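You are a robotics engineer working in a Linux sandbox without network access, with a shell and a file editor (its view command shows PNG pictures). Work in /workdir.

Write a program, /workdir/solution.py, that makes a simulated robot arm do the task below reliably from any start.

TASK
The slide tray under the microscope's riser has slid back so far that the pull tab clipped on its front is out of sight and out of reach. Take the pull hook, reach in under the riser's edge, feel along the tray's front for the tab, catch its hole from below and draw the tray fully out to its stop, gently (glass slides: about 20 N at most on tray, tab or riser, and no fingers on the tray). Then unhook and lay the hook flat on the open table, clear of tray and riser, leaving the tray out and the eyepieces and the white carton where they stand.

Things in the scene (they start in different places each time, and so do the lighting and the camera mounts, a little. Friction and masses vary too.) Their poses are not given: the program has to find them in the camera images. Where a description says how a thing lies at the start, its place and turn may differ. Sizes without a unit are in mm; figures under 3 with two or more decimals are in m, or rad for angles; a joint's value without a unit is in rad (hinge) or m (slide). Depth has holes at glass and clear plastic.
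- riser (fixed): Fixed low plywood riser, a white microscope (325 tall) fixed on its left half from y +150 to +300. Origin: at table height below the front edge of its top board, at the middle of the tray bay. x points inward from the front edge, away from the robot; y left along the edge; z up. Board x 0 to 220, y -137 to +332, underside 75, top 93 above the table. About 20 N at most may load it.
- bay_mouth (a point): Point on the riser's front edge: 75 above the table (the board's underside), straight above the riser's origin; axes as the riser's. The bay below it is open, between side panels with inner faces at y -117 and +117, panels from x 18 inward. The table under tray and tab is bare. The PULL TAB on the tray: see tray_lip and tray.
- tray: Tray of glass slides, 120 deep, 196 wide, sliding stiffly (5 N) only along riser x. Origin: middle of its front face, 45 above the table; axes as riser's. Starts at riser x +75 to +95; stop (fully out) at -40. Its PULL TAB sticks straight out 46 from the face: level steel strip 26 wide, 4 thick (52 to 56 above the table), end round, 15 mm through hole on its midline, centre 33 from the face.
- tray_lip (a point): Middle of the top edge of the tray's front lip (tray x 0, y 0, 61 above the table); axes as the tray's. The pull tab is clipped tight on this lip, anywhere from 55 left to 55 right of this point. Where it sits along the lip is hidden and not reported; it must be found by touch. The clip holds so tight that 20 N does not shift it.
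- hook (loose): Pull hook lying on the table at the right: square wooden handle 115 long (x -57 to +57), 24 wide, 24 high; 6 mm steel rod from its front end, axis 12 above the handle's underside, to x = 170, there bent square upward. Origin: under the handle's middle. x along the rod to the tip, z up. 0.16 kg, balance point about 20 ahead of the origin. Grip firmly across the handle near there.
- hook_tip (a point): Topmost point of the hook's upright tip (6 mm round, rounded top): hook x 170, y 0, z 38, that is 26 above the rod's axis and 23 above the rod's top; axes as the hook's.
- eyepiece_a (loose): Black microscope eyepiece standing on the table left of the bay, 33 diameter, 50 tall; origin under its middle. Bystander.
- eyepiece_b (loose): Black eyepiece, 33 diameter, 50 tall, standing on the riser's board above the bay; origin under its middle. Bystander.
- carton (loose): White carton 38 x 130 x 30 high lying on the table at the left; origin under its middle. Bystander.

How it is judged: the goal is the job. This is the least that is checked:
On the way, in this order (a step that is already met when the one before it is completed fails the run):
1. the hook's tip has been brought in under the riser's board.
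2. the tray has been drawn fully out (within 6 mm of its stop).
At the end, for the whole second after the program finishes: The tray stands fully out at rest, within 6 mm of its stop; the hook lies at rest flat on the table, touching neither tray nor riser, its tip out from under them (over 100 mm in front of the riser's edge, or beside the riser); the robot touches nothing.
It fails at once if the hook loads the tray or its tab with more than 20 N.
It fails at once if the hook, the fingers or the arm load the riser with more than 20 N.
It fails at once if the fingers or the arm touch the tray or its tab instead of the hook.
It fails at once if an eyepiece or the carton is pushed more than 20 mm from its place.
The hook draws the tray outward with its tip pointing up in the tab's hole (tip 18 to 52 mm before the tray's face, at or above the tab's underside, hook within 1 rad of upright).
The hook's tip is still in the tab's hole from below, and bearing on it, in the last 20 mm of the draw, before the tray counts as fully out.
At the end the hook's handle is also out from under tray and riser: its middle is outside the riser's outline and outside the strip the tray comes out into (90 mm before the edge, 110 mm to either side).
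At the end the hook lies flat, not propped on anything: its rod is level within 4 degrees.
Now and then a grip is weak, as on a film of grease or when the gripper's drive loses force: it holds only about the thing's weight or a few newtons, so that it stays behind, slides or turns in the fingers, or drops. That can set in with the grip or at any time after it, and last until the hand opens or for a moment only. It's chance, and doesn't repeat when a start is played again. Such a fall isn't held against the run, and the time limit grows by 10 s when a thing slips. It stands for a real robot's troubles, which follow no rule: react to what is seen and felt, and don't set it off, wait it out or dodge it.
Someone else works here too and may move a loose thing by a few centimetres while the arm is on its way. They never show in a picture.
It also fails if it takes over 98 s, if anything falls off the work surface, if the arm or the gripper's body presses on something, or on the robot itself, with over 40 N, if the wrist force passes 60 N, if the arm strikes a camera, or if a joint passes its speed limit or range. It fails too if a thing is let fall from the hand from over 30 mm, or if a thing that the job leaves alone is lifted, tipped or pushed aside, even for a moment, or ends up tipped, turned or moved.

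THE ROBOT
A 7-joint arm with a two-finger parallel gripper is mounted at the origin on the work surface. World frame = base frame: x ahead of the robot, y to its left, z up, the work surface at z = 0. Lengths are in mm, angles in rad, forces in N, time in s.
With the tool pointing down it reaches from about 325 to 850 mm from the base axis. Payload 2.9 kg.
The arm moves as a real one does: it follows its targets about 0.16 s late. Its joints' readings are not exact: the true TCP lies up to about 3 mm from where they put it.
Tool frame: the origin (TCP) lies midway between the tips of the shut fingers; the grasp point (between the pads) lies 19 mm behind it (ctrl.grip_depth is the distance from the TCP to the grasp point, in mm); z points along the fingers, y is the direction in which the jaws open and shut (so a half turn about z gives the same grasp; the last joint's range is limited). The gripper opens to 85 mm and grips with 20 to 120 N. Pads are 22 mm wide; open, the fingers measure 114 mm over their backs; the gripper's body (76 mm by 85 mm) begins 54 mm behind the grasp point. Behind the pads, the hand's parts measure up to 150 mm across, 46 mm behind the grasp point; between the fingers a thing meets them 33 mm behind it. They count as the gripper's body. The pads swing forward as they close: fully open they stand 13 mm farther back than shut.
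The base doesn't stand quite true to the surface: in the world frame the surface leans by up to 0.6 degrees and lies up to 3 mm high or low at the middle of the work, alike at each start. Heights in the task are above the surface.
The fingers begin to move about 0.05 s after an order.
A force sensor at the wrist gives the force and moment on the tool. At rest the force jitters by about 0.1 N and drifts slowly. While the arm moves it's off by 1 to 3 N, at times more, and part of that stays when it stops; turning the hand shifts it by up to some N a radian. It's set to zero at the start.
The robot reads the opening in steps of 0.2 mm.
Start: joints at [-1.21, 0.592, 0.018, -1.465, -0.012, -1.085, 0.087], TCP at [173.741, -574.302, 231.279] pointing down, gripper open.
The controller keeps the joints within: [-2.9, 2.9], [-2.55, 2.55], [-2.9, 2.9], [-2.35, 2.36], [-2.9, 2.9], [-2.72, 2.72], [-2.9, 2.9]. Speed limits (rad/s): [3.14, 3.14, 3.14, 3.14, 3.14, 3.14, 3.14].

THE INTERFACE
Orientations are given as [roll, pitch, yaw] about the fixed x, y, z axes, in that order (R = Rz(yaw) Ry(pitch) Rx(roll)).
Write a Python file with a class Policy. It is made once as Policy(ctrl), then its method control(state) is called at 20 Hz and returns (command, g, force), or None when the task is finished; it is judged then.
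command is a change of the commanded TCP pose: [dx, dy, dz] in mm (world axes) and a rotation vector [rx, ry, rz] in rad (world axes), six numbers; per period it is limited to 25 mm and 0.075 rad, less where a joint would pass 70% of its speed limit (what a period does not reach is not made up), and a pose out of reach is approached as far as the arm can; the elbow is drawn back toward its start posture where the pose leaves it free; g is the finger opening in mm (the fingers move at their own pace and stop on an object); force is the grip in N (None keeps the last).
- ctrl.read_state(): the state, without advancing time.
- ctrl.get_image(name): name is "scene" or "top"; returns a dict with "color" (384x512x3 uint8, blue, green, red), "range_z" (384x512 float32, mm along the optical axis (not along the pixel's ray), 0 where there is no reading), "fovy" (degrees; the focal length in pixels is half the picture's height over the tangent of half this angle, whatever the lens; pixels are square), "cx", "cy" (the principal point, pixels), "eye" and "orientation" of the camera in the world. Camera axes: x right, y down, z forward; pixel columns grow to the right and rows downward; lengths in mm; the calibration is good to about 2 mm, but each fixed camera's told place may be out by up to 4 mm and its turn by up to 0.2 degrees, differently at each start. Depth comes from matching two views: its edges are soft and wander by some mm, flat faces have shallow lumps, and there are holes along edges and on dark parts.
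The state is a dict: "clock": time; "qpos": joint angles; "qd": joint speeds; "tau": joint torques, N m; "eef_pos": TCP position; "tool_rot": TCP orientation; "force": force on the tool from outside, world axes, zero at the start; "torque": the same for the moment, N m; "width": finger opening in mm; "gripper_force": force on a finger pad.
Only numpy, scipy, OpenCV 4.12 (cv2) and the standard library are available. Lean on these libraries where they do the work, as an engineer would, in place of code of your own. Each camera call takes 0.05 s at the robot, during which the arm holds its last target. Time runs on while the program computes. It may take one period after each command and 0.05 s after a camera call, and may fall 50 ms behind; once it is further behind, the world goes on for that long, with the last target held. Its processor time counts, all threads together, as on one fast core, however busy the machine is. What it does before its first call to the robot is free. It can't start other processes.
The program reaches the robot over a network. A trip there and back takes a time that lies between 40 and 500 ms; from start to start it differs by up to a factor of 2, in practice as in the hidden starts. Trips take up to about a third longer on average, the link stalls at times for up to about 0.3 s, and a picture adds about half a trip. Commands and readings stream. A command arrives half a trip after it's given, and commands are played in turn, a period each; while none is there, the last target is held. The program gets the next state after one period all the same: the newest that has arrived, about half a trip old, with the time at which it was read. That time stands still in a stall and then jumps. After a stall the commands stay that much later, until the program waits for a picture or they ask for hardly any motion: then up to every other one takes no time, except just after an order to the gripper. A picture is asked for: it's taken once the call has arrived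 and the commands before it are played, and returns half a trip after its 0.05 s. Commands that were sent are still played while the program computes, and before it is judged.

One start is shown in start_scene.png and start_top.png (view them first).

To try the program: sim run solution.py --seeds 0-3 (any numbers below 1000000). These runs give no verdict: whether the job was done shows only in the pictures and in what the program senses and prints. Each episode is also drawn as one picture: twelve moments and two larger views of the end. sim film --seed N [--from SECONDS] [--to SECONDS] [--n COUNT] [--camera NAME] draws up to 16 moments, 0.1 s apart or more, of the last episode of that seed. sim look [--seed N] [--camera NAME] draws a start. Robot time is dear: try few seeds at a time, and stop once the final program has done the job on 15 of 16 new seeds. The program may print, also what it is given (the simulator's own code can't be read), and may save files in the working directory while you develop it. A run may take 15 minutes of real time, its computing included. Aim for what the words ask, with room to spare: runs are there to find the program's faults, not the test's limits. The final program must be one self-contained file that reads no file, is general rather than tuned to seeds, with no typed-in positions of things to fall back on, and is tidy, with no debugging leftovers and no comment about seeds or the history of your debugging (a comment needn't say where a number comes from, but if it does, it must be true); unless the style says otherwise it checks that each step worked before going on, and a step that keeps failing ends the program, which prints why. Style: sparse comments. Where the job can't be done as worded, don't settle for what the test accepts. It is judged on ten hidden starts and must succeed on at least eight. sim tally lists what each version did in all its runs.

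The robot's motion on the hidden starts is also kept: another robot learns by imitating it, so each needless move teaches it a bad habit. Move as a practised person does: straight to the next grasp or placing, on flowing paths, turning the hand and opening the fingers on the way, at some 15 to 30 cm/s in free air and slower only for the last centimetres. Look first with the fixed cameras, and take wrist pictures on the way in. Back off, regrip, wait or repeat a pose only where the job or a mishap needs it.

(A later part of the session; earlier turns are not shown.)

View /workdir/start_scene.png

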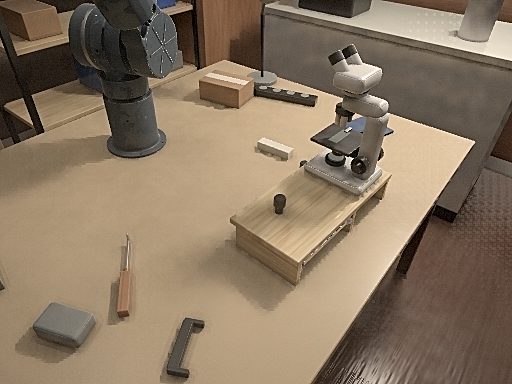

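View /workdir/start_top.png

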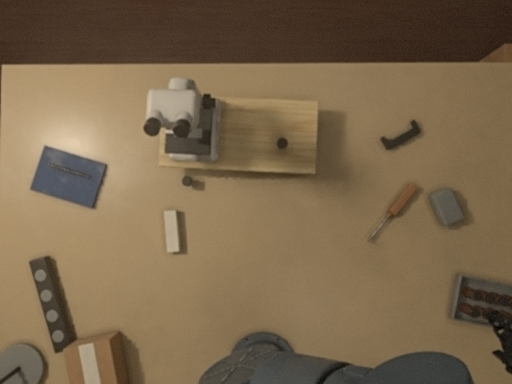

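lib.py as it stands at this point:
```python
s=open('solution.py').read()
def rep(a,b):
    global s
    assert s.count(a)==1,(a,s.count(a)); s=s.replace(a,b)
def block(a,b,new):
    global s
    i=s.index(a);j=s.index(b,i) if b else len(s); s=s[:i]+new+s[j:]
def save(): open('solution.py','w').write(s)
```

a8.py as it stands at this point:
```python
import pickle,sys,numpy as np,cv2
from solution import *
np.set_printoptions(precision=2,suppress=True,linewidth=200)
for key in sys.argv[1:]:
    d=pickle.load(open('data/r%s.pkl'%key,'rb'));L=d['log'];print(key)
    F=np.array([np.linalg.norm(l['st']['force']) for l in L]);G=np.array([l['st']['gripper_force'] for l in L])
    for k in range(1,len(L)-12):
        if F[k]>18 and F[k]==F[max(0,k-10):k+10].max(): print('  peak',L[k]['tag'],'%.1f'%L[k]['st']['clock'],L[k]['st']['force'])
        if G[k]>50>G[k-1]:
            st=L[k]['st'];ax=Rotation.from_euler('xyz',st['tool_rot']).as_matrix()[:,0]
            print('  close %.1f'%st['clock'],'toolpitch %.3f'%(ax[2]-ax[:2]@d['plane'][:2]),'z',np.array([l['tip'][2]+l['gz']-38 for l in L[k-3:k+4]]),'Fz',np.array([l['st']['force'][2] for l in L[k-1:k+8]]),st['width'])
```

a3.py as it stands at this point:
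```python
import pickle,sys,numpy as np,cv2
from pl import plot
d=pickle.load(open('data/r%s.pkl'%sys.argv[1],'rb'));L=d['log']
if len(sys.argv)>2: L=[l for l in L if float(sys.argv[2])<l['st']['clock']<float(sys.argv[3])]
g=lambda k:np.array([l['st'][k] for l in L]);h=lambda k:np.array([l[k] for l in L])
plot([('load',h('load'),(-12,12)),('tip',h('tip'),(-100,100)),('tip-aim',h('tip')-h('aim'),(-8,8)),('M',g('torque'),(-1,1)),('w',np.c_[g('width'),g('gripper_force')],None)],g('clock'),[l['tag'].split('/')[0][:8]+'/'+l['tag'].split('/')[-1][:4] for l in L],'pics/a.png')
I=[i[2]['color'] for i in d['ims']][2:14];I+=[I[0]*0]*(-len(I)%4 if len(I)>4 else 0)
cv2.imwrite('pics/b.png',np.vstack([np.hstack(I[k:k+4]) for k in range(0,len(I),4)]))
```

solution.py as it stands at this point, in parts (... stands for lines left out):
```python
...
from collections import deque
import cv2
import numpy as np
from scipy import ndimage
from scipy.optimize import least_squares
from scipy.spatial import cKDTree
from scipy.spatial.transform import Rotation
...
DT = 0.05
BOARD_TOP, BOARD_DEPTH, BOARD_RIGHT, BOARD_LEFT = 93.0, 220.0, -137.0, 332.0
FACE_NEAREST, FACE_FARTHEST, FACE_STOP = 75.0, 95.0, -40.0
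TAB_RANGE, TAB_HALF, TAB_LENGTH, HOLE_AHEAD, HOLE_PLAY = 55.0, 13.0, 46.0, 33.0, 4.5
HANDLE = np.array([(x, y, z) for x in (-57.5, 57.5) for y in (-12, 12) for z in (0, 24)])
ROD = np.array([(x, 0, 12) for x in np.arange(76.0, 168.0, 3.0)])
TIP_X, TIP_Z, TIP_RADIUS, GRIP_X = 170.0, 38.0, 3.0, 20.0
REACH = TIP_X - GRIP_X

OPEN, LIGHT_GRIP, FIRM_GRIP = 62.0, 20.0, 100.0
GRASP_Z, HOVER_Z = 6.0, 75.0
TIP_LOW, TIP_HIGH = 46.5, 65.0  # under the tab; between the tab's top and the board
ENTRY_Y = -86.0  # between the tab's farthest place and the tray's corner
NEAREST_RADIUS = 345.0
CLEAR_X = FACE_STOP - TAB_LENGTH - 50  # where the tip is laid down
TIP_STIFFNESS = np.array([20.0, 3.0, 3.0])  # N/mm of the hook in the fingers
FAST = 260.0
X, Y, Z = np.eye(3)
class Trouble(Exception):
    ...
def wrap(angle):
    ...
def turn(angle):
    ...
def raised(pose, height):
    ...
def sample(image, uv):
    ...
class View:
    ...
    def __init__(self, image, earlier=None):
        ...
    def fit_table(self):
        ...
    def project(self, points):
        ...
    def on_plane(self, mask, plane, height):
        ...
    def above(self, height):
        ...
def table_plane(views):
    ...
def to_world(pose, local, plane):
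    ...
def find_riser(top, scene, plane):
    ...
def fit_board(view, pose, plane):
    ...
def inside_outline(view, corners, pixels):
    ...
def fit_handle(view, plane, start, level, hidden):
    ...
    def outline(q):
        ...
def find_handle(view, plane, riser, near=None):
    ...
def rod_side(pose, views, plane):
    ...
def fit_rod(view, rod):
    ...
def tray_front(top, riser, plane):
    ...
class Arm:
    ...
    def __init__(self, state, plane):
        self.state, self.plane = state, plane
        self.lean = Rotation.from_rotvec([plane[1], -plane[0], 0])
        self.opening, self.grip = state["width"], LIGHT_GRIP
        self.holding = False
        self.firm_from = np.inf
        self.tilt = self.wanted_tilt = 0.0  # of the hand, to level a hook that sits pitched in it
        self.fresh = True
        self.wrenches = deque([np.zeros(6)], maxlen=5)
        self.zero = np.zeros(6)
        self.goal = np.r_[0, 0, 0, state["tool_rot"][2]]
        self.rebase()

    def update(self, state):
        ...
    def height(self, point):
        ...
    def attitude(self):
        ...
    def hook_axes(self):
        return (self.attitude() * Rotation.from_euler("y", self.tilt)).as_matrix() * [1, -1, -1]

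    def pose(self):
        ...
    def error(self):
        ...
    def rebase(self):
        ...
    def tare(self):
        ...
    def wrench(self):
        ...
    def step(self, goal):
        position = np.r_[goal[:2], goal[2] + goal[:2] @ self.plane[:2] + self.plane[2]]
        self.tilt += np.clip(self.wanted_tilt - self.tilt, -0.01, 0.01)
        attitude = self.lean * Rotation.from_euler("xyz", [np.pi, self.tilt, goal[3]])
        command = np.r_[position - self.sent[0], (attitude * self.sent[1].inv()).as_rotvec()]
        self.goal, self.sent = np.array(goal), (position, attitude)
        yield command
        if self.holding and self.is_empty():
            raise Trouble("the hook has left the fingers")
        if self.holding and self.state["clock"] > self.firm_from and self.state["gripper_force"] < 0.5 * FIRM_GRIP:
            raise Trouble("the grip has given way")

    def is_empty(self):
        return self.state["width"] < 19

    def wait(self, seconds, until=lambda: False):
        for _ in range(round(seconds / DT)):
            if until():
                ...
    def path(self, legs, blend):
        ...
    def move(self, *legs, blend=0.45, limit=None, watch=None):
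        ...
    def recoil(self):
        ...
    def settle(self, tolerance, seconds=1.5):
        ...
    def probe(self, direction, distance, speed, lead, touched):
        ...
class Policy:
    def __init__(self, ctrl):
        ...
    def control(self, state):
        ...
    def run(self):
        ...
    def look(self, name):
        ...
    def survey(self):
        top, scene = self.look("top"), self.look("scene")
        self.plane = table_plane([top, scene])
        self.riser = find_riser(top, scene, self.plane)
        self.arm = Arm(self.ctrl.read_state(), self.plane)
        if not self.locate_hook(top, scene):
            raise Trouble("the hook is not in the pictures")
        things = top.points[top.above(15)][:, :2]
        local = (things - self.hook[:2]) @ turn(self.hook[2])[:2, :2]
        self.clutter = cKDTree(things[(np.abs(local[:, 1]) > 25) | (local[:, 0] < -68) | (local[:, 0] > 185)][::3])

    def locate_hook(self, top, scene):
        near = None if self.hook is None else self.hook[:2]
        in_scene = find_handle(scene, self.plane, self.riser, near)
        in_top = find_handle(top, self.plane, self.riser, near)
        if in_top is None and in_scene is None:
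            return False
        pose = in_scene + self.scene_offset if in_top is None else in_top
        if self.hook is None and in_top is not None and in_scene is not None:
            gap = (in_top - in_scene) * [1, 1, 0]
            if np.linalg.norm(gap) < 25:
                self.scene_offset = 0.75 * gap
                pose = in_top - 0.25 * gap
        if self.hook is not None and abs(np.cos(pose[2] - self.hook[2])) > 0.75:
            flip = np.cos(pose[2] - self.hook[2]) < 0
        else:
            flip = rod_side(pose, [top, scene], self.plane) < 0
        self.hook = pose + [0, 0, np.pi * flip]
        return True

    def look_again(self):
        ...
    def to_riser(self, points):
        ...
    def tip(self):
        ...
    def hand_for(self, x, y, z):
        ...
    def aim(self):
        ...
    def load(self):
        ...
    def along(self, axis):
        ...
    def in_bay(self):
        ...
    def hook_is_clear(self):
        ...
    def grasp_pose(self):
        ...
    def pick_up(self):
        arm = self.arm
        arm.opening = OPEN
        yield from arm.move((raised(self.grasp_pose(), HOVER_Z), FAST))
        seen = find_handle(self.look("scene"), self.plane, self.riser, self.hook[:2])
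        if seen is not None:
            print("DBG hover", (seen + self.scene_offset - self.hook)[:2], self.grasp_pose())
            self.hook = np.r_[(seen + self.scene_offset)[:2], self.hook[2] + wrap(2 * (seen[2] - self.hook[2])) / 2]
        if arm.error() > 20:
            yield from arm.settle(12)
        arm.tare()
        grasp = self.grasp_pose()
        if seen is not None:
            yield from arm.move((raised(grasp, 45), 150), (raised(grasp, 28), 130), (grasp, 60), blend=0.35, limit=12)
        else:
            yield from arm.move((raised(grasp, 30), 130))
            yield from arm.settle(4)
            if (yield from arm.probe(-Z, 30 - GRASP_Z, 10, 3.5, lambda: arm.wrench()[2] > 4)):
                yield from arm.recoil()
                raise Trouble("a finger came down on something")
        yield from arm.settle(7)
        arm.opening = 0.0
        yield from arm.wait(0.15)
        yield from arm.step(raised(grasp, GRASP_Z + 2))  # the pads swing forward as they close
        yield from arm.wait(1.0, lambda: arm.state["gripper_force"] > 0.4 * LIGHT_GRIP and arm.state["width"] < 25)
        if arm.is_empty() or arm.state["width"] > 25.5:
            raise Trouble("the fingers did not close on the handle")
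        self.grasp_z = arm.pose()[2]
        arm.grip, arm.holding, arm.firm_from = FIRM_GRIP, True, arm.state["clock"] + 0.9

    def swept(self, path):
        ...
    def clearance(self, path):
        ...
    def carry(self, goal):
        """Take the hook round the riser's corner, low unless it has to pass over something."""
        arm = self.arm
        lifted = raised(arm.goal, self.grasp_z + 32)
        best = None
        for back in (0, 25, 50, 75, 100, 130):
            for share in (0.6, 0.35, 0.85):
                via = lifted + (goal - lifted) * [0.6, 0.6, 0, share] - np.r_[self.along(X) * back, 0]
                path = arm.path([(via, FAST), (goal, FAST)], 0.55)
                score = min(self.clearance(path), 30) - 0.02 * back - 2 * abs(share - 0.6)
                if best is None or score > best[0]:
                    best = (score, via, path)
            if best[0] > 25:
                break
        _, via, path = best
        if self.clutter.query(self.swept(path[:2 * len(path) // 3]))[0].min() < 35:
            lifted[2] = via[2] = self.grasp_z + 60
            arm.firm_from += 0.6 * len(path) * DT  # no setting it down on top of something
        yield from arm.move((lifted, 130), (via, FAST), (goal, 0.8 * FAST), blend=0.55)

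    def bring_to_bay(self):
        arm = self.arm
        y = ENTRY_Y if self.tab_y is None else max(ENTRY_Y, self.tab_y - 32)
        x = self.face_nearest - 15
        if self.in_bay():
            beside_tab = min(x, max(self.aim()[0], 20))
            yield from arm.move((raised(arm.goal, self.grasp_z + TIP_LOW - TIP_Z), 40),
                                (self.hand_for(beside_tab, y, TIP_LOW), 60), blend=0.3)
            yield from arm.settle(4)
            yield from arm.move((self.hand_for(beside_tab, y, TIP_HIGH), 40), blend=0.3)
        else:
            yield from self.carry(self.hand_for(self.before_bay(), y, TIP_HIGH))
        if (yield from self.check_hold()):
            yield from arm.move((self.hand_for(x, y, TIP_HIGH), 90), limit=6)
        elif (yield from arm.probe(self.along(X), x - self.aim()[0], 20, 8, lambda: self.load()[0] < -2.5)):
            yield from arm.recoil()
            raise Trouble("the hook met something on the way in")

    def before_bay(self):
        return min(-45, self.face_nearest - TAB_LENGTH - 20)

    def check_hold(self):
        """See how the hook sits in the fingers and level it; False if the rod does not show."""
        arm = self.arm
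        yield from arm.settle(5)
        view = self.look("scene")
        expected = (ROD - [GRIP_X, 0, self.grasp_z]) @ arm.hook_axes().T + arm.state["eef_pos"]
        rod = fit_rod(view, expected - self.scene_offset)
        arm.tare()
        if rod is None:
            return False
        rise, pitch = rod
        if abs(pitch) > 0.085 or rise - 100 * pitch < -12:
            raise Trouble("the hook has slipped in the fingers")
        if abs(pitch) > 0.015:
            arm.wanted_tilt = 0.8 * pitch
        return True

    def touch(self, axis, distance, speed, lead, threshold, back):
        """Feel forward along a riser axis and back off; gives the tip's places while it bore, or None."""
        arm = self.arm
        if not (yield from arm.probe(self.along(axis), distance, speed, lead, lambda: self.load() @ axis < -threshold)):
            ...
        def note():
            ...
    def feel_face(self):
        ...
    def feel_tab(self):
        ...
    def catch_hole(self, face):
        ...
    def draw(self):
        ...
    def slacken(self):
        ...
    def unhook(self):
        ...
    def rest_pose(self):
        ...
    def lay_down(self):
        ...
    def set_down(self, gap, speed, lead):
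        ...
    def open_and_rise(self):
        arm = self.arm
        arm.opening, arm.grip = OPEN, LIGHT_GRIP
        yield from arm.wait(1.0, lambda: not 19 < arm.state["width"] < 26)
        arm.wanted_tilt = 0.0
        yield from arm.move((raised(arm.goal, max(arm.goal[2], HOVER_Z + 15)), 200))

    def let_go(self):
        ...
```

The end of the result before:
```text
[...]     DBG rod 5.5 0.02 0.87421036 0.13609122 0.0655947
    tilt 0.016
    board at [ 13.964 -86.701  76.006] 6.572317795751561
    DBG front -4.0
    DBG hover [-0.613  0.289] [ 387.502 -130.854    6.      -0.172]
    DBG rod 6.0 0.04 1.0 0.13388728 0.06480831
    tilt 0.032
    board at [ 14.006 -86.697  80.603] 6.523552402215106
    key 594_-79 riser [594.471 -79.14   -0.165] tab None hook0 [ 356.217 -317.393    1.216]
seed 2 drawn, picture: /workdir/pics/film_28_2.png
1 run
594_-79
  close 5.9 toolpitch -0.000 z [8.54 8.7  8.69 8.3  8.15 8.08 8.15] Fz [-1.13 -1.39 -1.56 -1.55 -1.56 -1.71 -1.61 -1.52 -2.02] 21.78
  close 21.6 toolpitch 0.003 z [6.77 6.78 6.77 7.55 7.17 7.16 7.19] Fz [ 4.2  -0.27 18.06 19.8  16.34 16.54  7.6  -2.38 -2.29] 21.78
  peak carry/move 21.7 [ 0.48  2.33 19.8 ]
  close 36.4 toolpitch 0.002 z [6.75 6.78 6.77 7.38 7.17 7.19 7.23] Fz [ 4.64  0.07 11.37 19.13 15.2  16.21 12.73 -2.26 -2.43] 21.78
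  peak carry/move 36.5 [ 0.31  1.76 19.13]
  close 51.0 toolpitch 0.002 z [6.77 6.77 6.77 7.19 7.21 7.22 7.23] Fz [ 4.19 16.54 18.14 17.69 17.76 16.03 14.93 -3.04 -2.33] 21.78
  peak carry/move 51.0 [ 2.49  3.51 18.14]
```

```bash
cd /workdir; cat > a11.py <<'E'
import pickle,sys,glob,numpy as np
np.set_printoptions(precision=1,suppress=True,linewidth=220)
for fn in sorted(glob.glob('data/r*.pkl')):
    L=pickle.load(open(fn,'rb'))['log']
    T=[l for l in L if l['tag'].startswith('feel_tab') and l['load'][1]<-.7]
    if not T: continue
    T=[l for l in T if l['st']['clock']>T[-1]['st']['clock']-3]
    D=[l for l in L if l['tag']=='draw' and l['load'][0]>4][-40:-10]
    print(fn,np.array([-l['load'][1] for l in T]),'\n    ',np.array([l['tip'][1]+l['load'][1]/3+16 for l in T]),'draw y %.1f side %.1f'%(np.mean([l['tip'][1] for l in D]),np.mean([l['load'][1] for l in D])))
E
python3 a11.py
```

```text
data/r575_135.pkl [2.2 3.2 3.9 5.2 5.7 6.3 6.3 6.3 6.3 7.4 8.1 7.7 7.9 8.9 7.4 1.8] 
     [37.4 37.4 37.4 37.4 37.4 37.5 37.5 37.5 37.5 37.4 37.5 37.6 37.5 37.5 37.6 37.7] draw y 38.4 side -0.6
data/r608_50.pkl [1.4 2.7 3.5 4.  4.8 6.2 7.3 8.6 8.5 7.4 8.4 8.  3.8] 
     [-15.9 -15.9 -15.9 -15.9 -15.9 -15.9 -15.8 -15.8 -15.7 -15.6 -15.8 -15.7 -15.7] draw y -15.4 side -0.7
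data/r618_44.pkl [0.9 1.5 1.8 2.  2.5 3.3 4.4 4.8 5.1 5.2 5.1 5.5 4.8 3.4] 
     [-16.6 -16.4 -16.2 -16.1 -15.8 -15.3 -14.4 -13.8 -13.2 -12.8 -12.8 -12.3 -12.6 -14.4] draw y -16.7 side -0.3
data/r620_5.pkl [1.7 2.8 2.8 5.4 6.7 7.9 8.7 7.6 7.9 8.1 3.2] 
     [-7.1 -7.1 -7.1 -7.  -7.  -7.  -6.9 -6.8 -7.  -6.9 -6.8] draw y -7.3 side -0.4
data/r621_8.pkl [1.8 3.2 4.5 5.7 6.9 7.7 7.7 9.4 8.5 8.8 8.3 5.8 3.2] 
     [11.3 11.2 11.2 11.2 11.2 11.2 11.2 11.3 11.4 11.3 11.4 11.4 11.4] draw y 10.7 side 0.8
data/r634_112.pkl [1.3 2.7 4.1 5.  5.9 7.  8.2 8.7 8.5 7.9 8.6 5.8] 
     [-17.5 -17.4 -17.4 -17.4 -17.3 -17.3 -17.3 -17.3 -17.2 -17.1 -17.3 -17.1] draw y -17.5 side 0.1
data/r669_104.pkl [1.2 1.8 2.3 3.2 4.3 5.5 6.7 7.7 8.3 7.6 7.2 8.8 5.3 2. ] 
     [35.3 35.4 35.4 35.4 35.4 35.4 35.4 35.4 35.4 35.6 35.5 35.4 35.6 35.6] draw y 36.6 side -0.1
```

```bash
cd /workdir; python3 - <<'E'
from lib import *
rep('''        self.firm_from = np.inf
        self.tilt = self.wanted_tilt = 0.0  # of the hand, to level a hook that sits pitched in it
''','''        self.firm_from = np.inf
        self.gave_way = self.over_things = False
''')
rep('''(self.attitude() * Rotation.from_euler("y", self.tilt)).as_matrix()''','self.attitude().as_matrix()')
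rep('''        self.tilt += np.clip(self.wanted_tilt - self.tilt, -0.01, 0.01)\n''','')
rep("[np.pi, self.tilt, goal[3]]","[np.pi, 0, goal[3]]")
rep("        arm.wanted_tilt = 0.0\n","")
block('''        if self.holding and self.is_empty():''',"    def is_empty",'''        if self.holding:
            if self.is_empty():
                raise Trouble("the hook has left the fingers")
            self.gave_way |= self.state["clock"] > self.firm_from and self.state["gripper_force"] < 0.5 * FIRM_GRIP
            if self.gave_way and not self.over_things:
                raise Trouble("the grip has given way")

''')
rep('''        arm.grip, arm.holding, arm.firm_from = FIRM_GRIP, True, arm.state["clock"] + 0.9
''','''        arm.grip, arm.firm_from = FIRM_GRIP, arm.state["clock"] + 0.9
        arm.holding, arm.gave_way = True, False
''')
block('''        if self.clutter.query(''',"    def bring_to_bay",'''        things_near = self.clutter.query(self.swept(path))[0].min(axis=1) < 35
        if things_near.any():
            lifted[2] = via[2] = self.grasp_z + 60

        def note():
            arm.over_things = self.clutter.query(self.swept(arm.goal[None]))[0].min() < 20

        try:
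            yield from arm.move((lifted, 130), (via, FAST), (goal, 0.8 * FAST), blend=0.55, watch=note)
        finally:
            arm.over_things = False

''')
rep('''        things_near = self.clutter.query(self.swept(path))[0].min(axis=1) < 35
        if things_near.any():''','''        if self.clutter.query(self.swept(path))[0].min() < 35:''')
block("        things = top.points","    def locate_hook",'''        things = top.points[top.above(15)][::3, :2]
        x, y = ((things - self.hook[:2]) @ turn(self.hook[2])[:2, :2]).T
        on_hook = (np.abs(y) < 25) & (x > -68) & (x < TIP_X + 15)
        x, y = self.to_riser(things).T
        self.clutter = cKDTree(things[~on_hook & ((x < -20) | (y < BOARD_RIGHT - 20))])

''')
block("    def check_hold","    def touch",'''    def check_hold(self):
        """See how the hook sits in the fingers; True if it is plainly level, so that it can go in briskly."""
        arm = self.arm
        yield from arm.settle(5)
        view = self.look("scene")
        expected = (ROD - [GRIP_X, 0, self.grasp_z]) @ arm.hook_axes().T + arm.state["eef_pos"]
        rod = fit_rod(view, expected - self.scene_offset)
        arm.tare()
        if rod is None:
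            return False
        rise, pitch = rod
        if not -0.065 < pitch < 0.095 or rise < -14:
            raise Trouble("the hook has slipped in the fingers")
        return abs(pitch) < 0.055

''')
rep("1.5, 25)","1.5, 23)")
save()
E
for i in $(seq 100 123); do sim look --seed $i --camera top >/dev/null; done; ls pics | head -50
```

```text
a.png
b.png
c.png
d.png
film_11_0.png
film_11_1.png
film_17_2.png
film_17_3.png
film_17_4.png
film_17_5.png
film_17_6.png
film_17_7.png
film_21_0.png
film_21_1.png
film_21_2.png
film_21_3.png
film_23_1.png
film_23_2.png
film_27_4.png
film_27_5.png
film_27_6.png
film_27_7.png
film_28_2.png
film_9_0.png
look_10.png
look_11.png
look_12.png
look_13.png
look_14.png
look_15.png
look_16.png
look_17.png
look_18.png
look_19.png
look_2.png
look_20.png
look_21.png
look_22.png
look_23.png
look_24.png
look_25.png
look_3.png
look_4.png
look_5.png
look_6.png
look_7.png
look_8.png
look_9.png
part_0_2.png
scene.png
```

```bash
cd /workdir; python3 - <<'E'
import cv2,numpy as np
I=[cv2.resize(cv2.imread(f'pics/look_{i}.png'),(384,288)) for i in range(2,26)]
for k,a in enumerate(I): cv2.putText(a,str(100+k),(5,20),0,.7,(0,255,0),2)
cv2.imwrite('pics/a.png',np.vstack([np.hstack(I[k:k+4]) for k in range(0,24,4)]))
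E
```

View /workdir/pics/a.png

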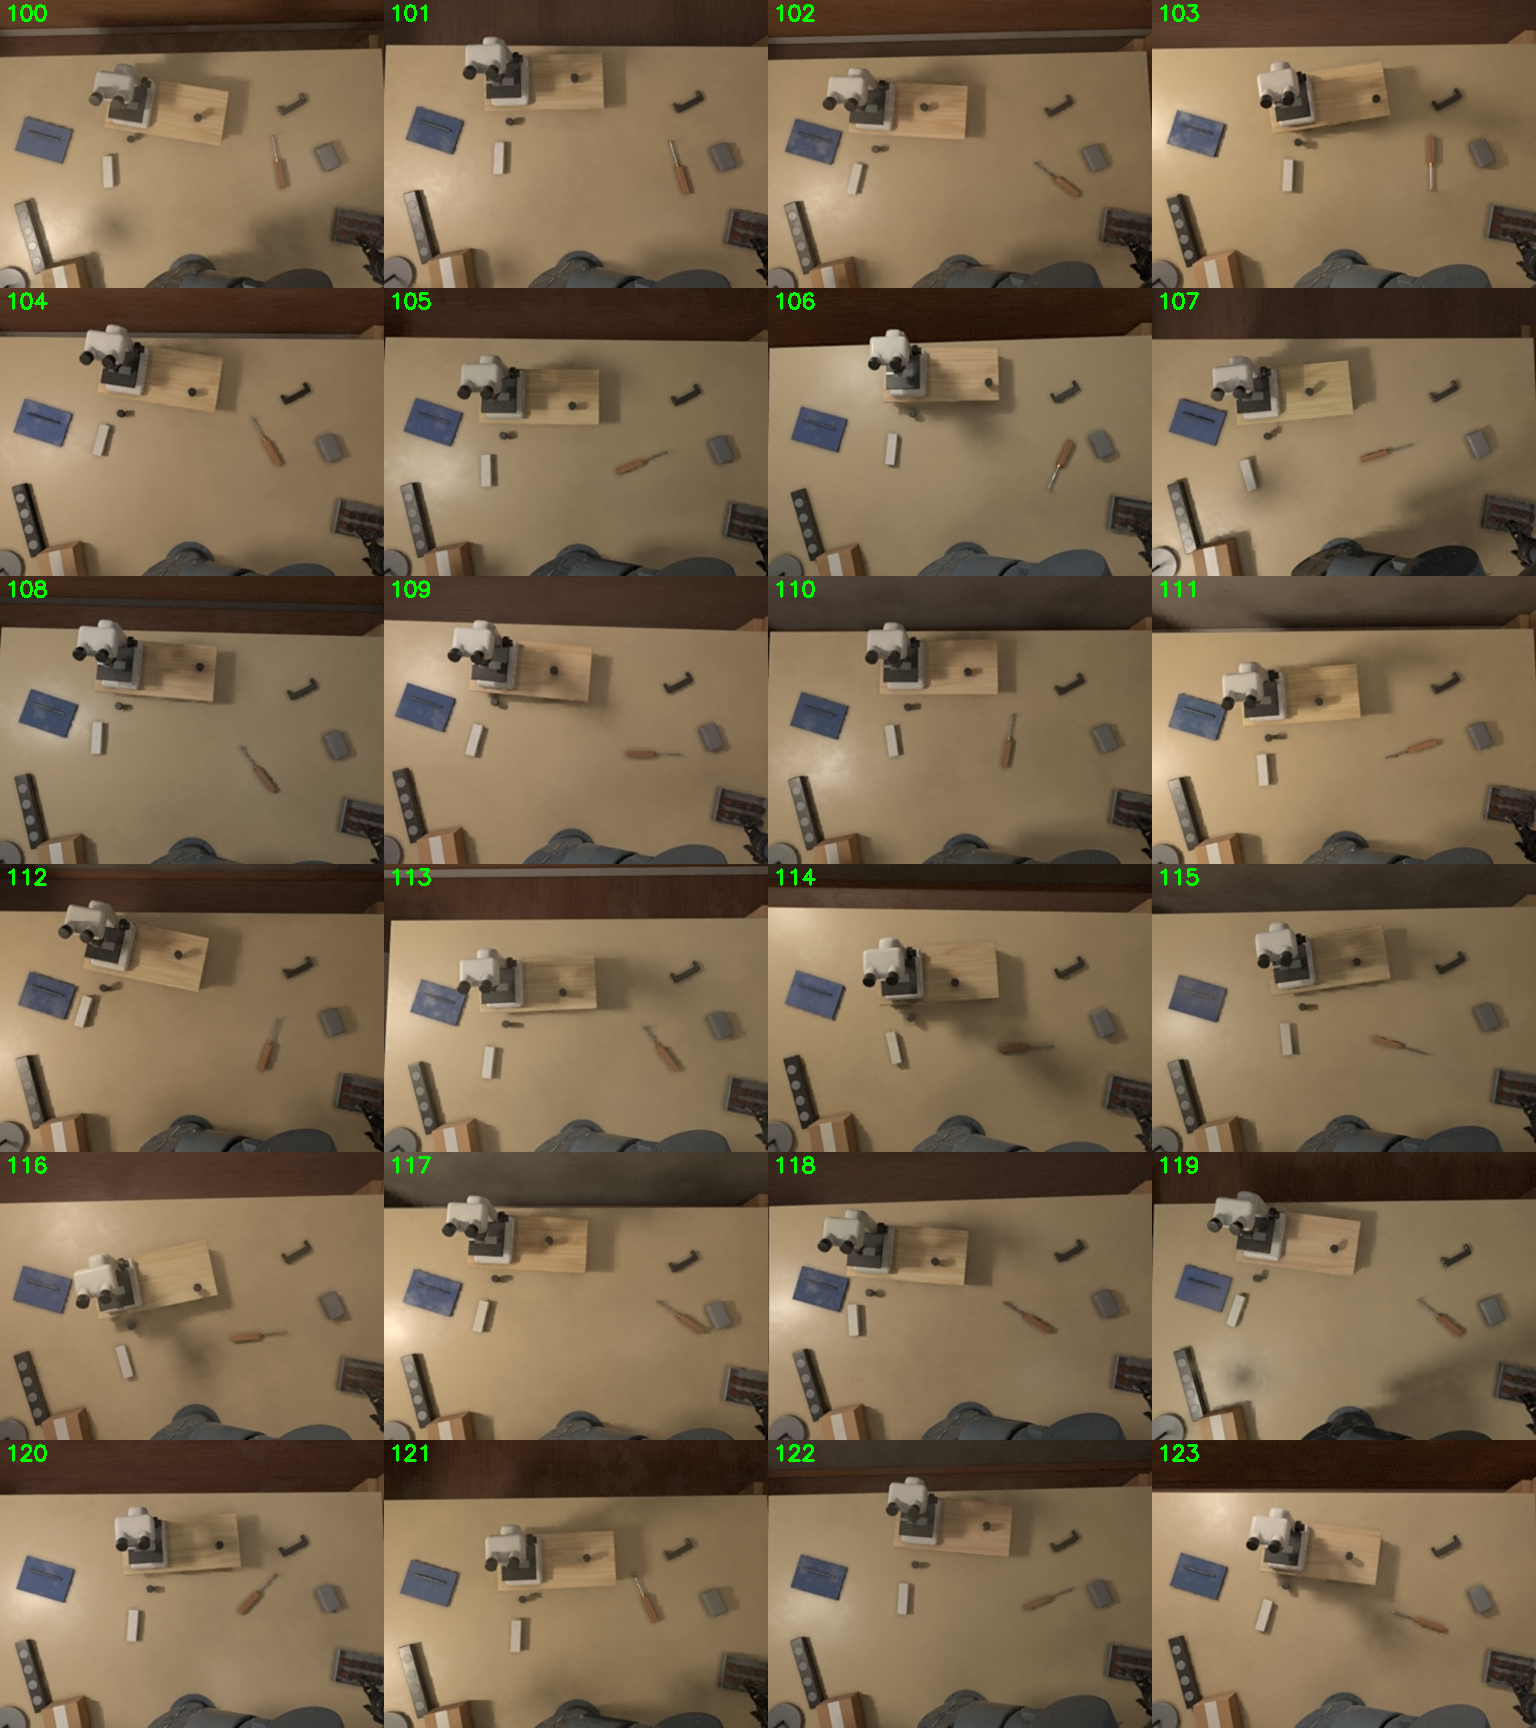

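```bash
cd /workdir; python3 - <<'E'
from lib import *
rep("OPEN, LIGHT_GRIP, FIRM_GRIP = 62.0, 20.0, 100.0","OPEN, NARROW, LIGHT_GRIP, FIRM_GRIP = 62.0, 46.0, 20.0, 100.0")
rep('''        grasp = self.grasp_pose()
''','''        grasp = self.grasp_pose()
        fingers = grasp[:2] + np.outer([-1, 1], turn(grasp[3])[:2, 1]) * (OPEN / 2 + 7)
        if self.clutter.query(fingers)[0].min() < 20:
            arm.opening = NARROW
''')
save()
E
rm data/r*; cat solution.py wrap.txt > dev.py; sim run dev.py --seeds 103,106,114,116,117,121
```

```text
seed 103: ran (33.89 s, 0.06 s of it while the program computed)
  peaks (forces smoothed over 0.04 s; joint_speed as a share of its limit): {'wrist_N': 11.69, 'joint_speed': 0.34}; upsets: ['hook was moved 18 mm at 2.3 s']
  printed:
    DBG hover [  0.133 -18.202] [ 499.784 -366.14     6.      -3.166]
    DBG rod 5.0 0.0 1.0 0.15292893 0.05838248
    DBG stop -0.268330355326043 5.315082909872698 4.540601114743863
    DBG front -41.661926
    DBG end [-134.505  -55.483]
    Done: the tray is out and the hook lies on the table.
    key 635_-51 riser [635.33  -51.685   0.148] tab -49.9977353239634 hook0 [ 519.778 -366.635   -3.166]
seed 106: ran (34.43 s, 0.05 s of it while the program computed)
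  peaks (forces smoothed over 0.04 s; joint_speed as a share of its limit): {'wrist_N': 24.05, 'joint_speed': 0.37}
  printed:
    DBG hover [-0.046  0.003] [ 448.443 -423.826    6.      -3.626]
    DBG rod 2.5 -0.04 1.0 0.13295773 0.054432042
    DBG stop 1.27663290522014 5.147748941236581 4.914253066479551
    DBG front -40.19904
    DBG end [-137.594  -44.524]
    Done: the tray is out and the hook lies on the table.
    key 688_-16 riser [688.476 -16.272  -0.011] tab -41.80241969612709 hook0 [ 466.142 -433.139    2.657]
seed 114: ran (39.17 s, 0.12 s of it while the program computed)
  peaks (forces smoothed over 0.04 s; joint_speed as a share of its limit): {'wrist_N': 16.65, 'joint_speed': 0.23}
  printed:
    DBG hover [0.219 0.055] [ 387.826 -231.653    6.      -1.514]
    DBG rod 3.5 0.02 1.0 0.1261935 0.049570717
    DBG stop 2.616623657321341 5.346166544480628 5.066509659470534
    DBG front -45.579857
    DBG end [-148.741  -97.993]
    Done: the tray is out and the hook lies on the table.
    key 580_-7 riser [580.384  -7.254   0.085] tab 17.640615325429817 hook0 [ 386.694 -211.685    4.769]
seed 116: ran (37.46 s, 0.11 s of it while the program computed)
  peaks (forces smoothed over 0.04 s; joint_speed as a share of its limit): {'wrist_N': 20.31, 'joint_speed': 0.22}
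  printed:
    DBG hover [ 0.255 -0.863] [ 377.787 -234.482    6.      -1.483]
    DBG rod 0.0 0.02 0.8856266 0.14305133 0.0535846
    DBG stop -0.38002970388986057 5.506771275489106 4.774000231589896
    DBG front -42.451027
    DBG end [-135.132 -116.858]
    Done: the tray is out and the hook lies on the table.
    key 527_35 riser [527.873  35.974   0.175] tab 7.893001850206376 hook0 [ 376.03  -214.559    4.8  ]
seed 117: ran (37.21 s, 0.06 s of it while the program computed)
  peaks (forces smoothed over 0.04 s; joint_speed as a share of its limit): {'wrist_N': 9.74, 'joint_speed': 0.22}; upsets: ['hook was moved 29 mm at 1.8 s']
  printed:
    DBG hover [14.323 26.287] [ 473.005 -448.707    6.       0.971]
    DBG rod 9.0 0.0 1.0 0.13814929 0.047523364
    DBG stop 1.3682033994190306 5.215653951526572 4.931575120813256
    DBG front -43.677063
    DBG end [-144.378  -25.475]
    Done: the tray is out and the hook lies on the table.
    key 675_114 riser [675.415 114.462  -0.052] tab -28.189442256041744 hook0 [ 461.723 -465.222    0.971]
seed 121: ran (36.03 s)
  peaks (forces smoothed over 0.04 s; joint_speed as a share of its limit): {'wrist_N': 48.43, 'joint_speed': 0.19}; upsets: ['hook was moved 15 mm at 2.4 s']
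  printed:
    DBG hover [10.297 10.26 ] [ 491.237 -308.555    6.       0.391]
    DBG rod 0.5 0.02 0.9584033 0.17788841 0.059424233
    DBG stop -0.5182127136325221 4.965150753616278 4.66153606609633
    DBG front -41.724884
    DBG end [-138.869  -93.698]
    Done: the tray is out and the hook lies on the table.
    key 565_-31 riser [565.821 -31.106   0.035] tab 30.2529970575913 hook0 [ 472.746 -316.176    0.391]
seed 103 drawn, picture: /workdir/pics/film_34_103.png
seed 106 drawn, picture: /workdir/pics/film_34_106.png
seed 114 drawn, picture: /workdir/pics/film_34_114.png
seed 116 drawn, picture: /workdir/pics/film_34_116.png
seed 117 drawn, picture: /workdir/pics/film_34_117.png
seed 121 drawn, picture: /workdir/pics/film_34_121.png
6 run
```

```bash
cd /workdir; python3 a8.py 565_-31 688_-16 527_35; cat > a12.py <<'E'
import pickle,sys,glob,numpy as np
np.set_printoptions(precision=2,suppress=True,linewidth=220)
for fn in sorted(glob.glob('data/r*.pkl')):
    d=pickle.load(open(fn,'rb'));L=d['log'];q=np.array([l['st']['qpos'] for l in L]);p=np.array([l['st']['eef_pos'] for l in L])
    m=lambda t,f:max([f(l) for l in L if l['tag'].startswith(t)] or [0])
    F=lambda l:np.linalg.norm(l['load'])
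    print(fn,'q4 %.2f q6 %.2f..%.2f q7 %.2f rmin %.0f'%(q[:,3].min(),q[:,5].min(),q[:,5].max(),abs(q[:,6]).max(),np.hypot(p[:,0],p[:,1]).min()),'look %.1f'%L[d['ims'][2][3]]['st']['clock'],
     'F',np.array([m(t,F) for t in('feel_face','feel_tab','catch','draw','unhook','lay')]),'zmax %.1f'%max(l['tip'][2] for l in L if l['tip'][0]>-3 and abs(l['tip'][1])<110 and l['st']['width']<25),'zlow %.1f'%min(l['tip'][2] for l in L if l['tag'].startswith(('catch','unhook','lay_down/move'))))
E
python3 a12.py; python3 - <<'E'
import pickle,numpy as np
np.set_printoptions(precision=2,suppress=True,linewidth=220)
for k,t in(('635_-51',2.3),('675_114',1.8),('565_-31',2.4)):
    d=pickle.load(open('data/r%s.pkl'%k,'rb'));l=min(d['log'],key=lambda l:abs(l['st']['clock']-t));print(np.linalg.norm(l['st']['eef_pos']-[*d['h0'][:2],0]))
L=d['log'];k=np.argmax([np.linalg.norm(l['st']['force']) for l in L])
for l in L[k-16:k+10]: print(l['tag'],'%.2f'%l['st']['clock'],l['tip'],l['aim'],l['st']['force'],l['st']['torque'],'%.1f %.0f'%(l['st']['width'],l['st']['gripper_force']))
E
```

View /workdir/pics/film_34_116.png

```text
565_-31
  close 5.2 toolpitch 0.005 z [8.28 8.86 9.27 9.56 9.71 9.28 9.15] Fz [-1.34 -1.37 -1.28 -1.73 -2.   -1.75 -1.47 -1.89 -2.32] 21.56
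  peak lay_down/open_and_rise/wait 33.2 [-1.46  6.77 50.9 ]
688_-16
  peak bring_to_bay/carry/move 5.6 [ 5.65  7.3  64.65]
  close 5.6 toolpitch 0.005 z [5.46 5.49 5.53 5.73 5.76 5.75 5.79] Fz [14.14 64.65 20.8   8.19  9.7   8.    2.81 -2.22 -2.68] 22.44
527_35
  close 4.7 toolpitch 0.001 z [6.58 6.6  6.59 7.28 6.93 6.92 6.93] Fz [ 5.61 -0.56 19.17 18.65 15.01 16.71 16.78  0.3  -3.44] 21.78
  peak bring_to_bay/carry/move 4.7 [ 1.25  1.26 19.17]
  peak lay_down/open_and_rise/wait 34.5 [-1.27  2.3  20.87]
data/r527_35.pkl q4 -2.33 q6 -1.09..-0.16 q7 0.89 rmin 293 look 2.6 F [ 5.62  9.25  1.21  7.93 12.41 22.23] zmax 67.3 zlow 44.4
data/r565_-31.pkl q4 -2.26 q6 -1.08..-0.21 q7 0.73 rmin 329 look 3.0 F [ 5.74  8.56  0.97  7.21 10.15 52.58] zmax 66.8 zlow 44.3
data/r580_-7.pkl q4 -2.22 q6 -1.09..-0.24 q7 0.93 rmin 342 look 2.7 F [ 5.57  7.7   1.06  7.57 10.27 16.11] zmax 67.3 zlow 44.3
data/r635_-51.pkl q4 -2.15 q6 -1.09..-0.26 q7 2.51 rmin 383 look 3.1 F [ 5.81  8.58  1.43  7.75 11.97  3.37] zmax 70.5 zlow 41.7
data/r675_114.pkl q4 -2.11 q6 -1.09..-0.30 q7 1.46 rmin 396 look 3.2 F [5.35 9.11 1.02 7.42 9.48 2.56] zmax 68.5 zlow 41.4
data/r688_-16.pkl q4 -2.11 q6 -1.09..-0.30 q7 2.72 rmin 401 look 3.2 F [ 6.    8.21  1.43  7.35  9.06 14.88] zmax 67.5 zlow 41.7
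263.0882535339901
272.65760186437126
205.38256028725738
lay_down/set_down/probe 32.44 [-133.59  -89.36   43.41] [-136.    -89.78   40.12] [ 0.77 -0.06 -1.46] [-0.   -0.05  0.  ] 21.6 102
lay_down/set_down/probe 32.49 [-134.18  -89.55   43.03] [-136.    -89.78   39.77] [ 0.5  -0.11 -1.5 ] [-0.01 -0.01  0.  ] 21.6 102
lay_down/set_down/probe 32.53 [-135.01  -89.69   42.65] [-136.    -89.78   39.47] [ 0.02 -0.43 -1.52] [-0.    0.03  0.01] 21.6 102
lay_down/set_down/probe 32.58 [-135.51  -89.79   42.29] [-136.    -89.78   39.16] [ 0.02 -0.18 -1.46] [ 0.    0.01 -0.  ] 21.6 102
lay_down/set_down/probe 32.63 [-135.84  -89.9    42.02] [-136.    -89.78   38.89] [-0.24 -0.04 -1.45] [-0.    0.02  0.  ] 21.6 102
lay_down/set_down/probe 32.68 [-135.89  -89.95   41.8 ] [-136.    -89.78   38.66] [-0.1  -0.28 -1.34] [-0.01 -0.    0.  ] 21.6 102
lay_down/set_down/probe 32.73 [-135.96  -90.     41.6 ] [-136.    -89.78   38.44] [-0.17 -0.15 -1.27] [ 0.   -0.01  0.01] 21.6 102
lay_down/set_down/probe 32.77 [-136.08  -90.05   41.27] [-136.    -89.78   38.12] [ 0.02 -0.09 -1.06] [-0.   -0.01  0.  ] 21.6 102
lay_down/set_down/probe 32.83 [-136.53  -90.1    40.51] [-136.    -89.78   38.  ] [-0.21 -0.04 -1.62] [-0.    0.01  0.01] 21.6 102
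lay_down/set_down/probe 32.88 [-136.76  -90.14   40.07] [-136.    -89.78   38.  ] [-0.11 -0.13 -1.33] [0.   0.01 0.01] 21.6 102
lay_down/set_down/probe 32.90 [-136.84  -90.14   39.84] [-136.    -89.78   38.  ] [ 0.04 -0.07 -1.55] [-0. -0.  0.] 21.6 102
lay_down/set_down 32.98 [-136.89  -90.16   39.62] [-136.    -89.78   42.62] [-0.24  2.02 15.56] [ 0.35  0.17 -0.  ] 21.6 104
lay_down/open_and_rise/wait 33.02 [-136.9   -90.16   39.57] [-136.    -89.78   42.62] [-0.59  3.41 24.07] [0.58 0.27 0.  ] 21.6 105
lay_down/open_and_rise/wait 33.07 [-136.9   -90.18   39.52] [-136.    -89.78   42.62] [-0.93  4.25 30.9 ] [ 0.72  0.37 -0.01] 21.6 106
lay_down/open_and_rise/wait 33.13 [-136.92  -90.18   39.47] [-136.    -89.78   42.62] [-1.36  5.7  41.18] [0.97 0.51 0.01] 21.6 108
lay_down/open_and_rise/wait 33.17 [-136.92  -90.18   39.44] [-136.    -89.78   42.62] [-1.5   6.26 46.39] [1.11 0.55 0.01] 21.6 108
lay_down/open_and_rise/wait 33.22 [-136.92  -90.2    39.42] [-136.    -89.78   42.62] [-1.46  6.77 50.9 ] [1.25 0.57 0.02] 21.6 109
lay_down/open_and_rise/move 33.28 [-137.52  -90.4    38.23] [-136.    -89.78   42.81] [ 0.21  0.24 -0.73] [ 0.   -0.01  0.  ] 28.8 0
lay_down/open_and_rise/move 33.33 [-137.93  -90.91   38.3 ] [-136.    -89.78   43.7 ] [-0.74 -0.3  -0.59] [-0.02  0.05  0.01] 35.0 0
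lay_down/open_and_rise/move 33.38 [-137.04  -91.22   39.24] [-136.    -89.78   45.89] [ 0.46 -0.2   0.83] [-0.01 -0.05  0.  ] 42.2 0
lay_down/open_and_rise/move 33.43 [-137.6   -91.21   38.58] [-136.    -89.78   49.89] [-0.06  0.32 -0.27] [0.03 0.02 0.01] 51.0 0
lay_down/open_and_rise/move 33.49 [-137.57  -91.78   38.97] [-136.    -89.78   55.89] [-0.07 -0.35  0.29] [-0.03 -0.    0.  ] 59.6 0
lay_down/open_and_rise/move 33.52 [-137.18  -91.88   39.26] [-136.    -89.78   63.7 ] [0.64 0.03 0.26] [ 0.   -0.06 -0.  ] 61.8 0
lay_down/open_and_rise/move 33.59 [-137.4   -92.29   39.89] [-136.    -89.78   72.81] [-0.53 -0.34 -0.31] [-0.01  0.05  0.  ] 62.0 0
lay_down/open_and_rise/move 33.62 [-136.78  -92.33   40.7 ] [-136.    -89.78   82.59] [ 0.64 -0.6   0.09] [-0.04 -0.04  0.01] 62.0 0
lay_down/open_and_rise/move 33.68 [-136.97  -91.69   41.86] [-136.    -89.78   92.26] [ 0.3   0.26 -0.59] [ 0.01 -0.01  0.01] 62.0 0
```

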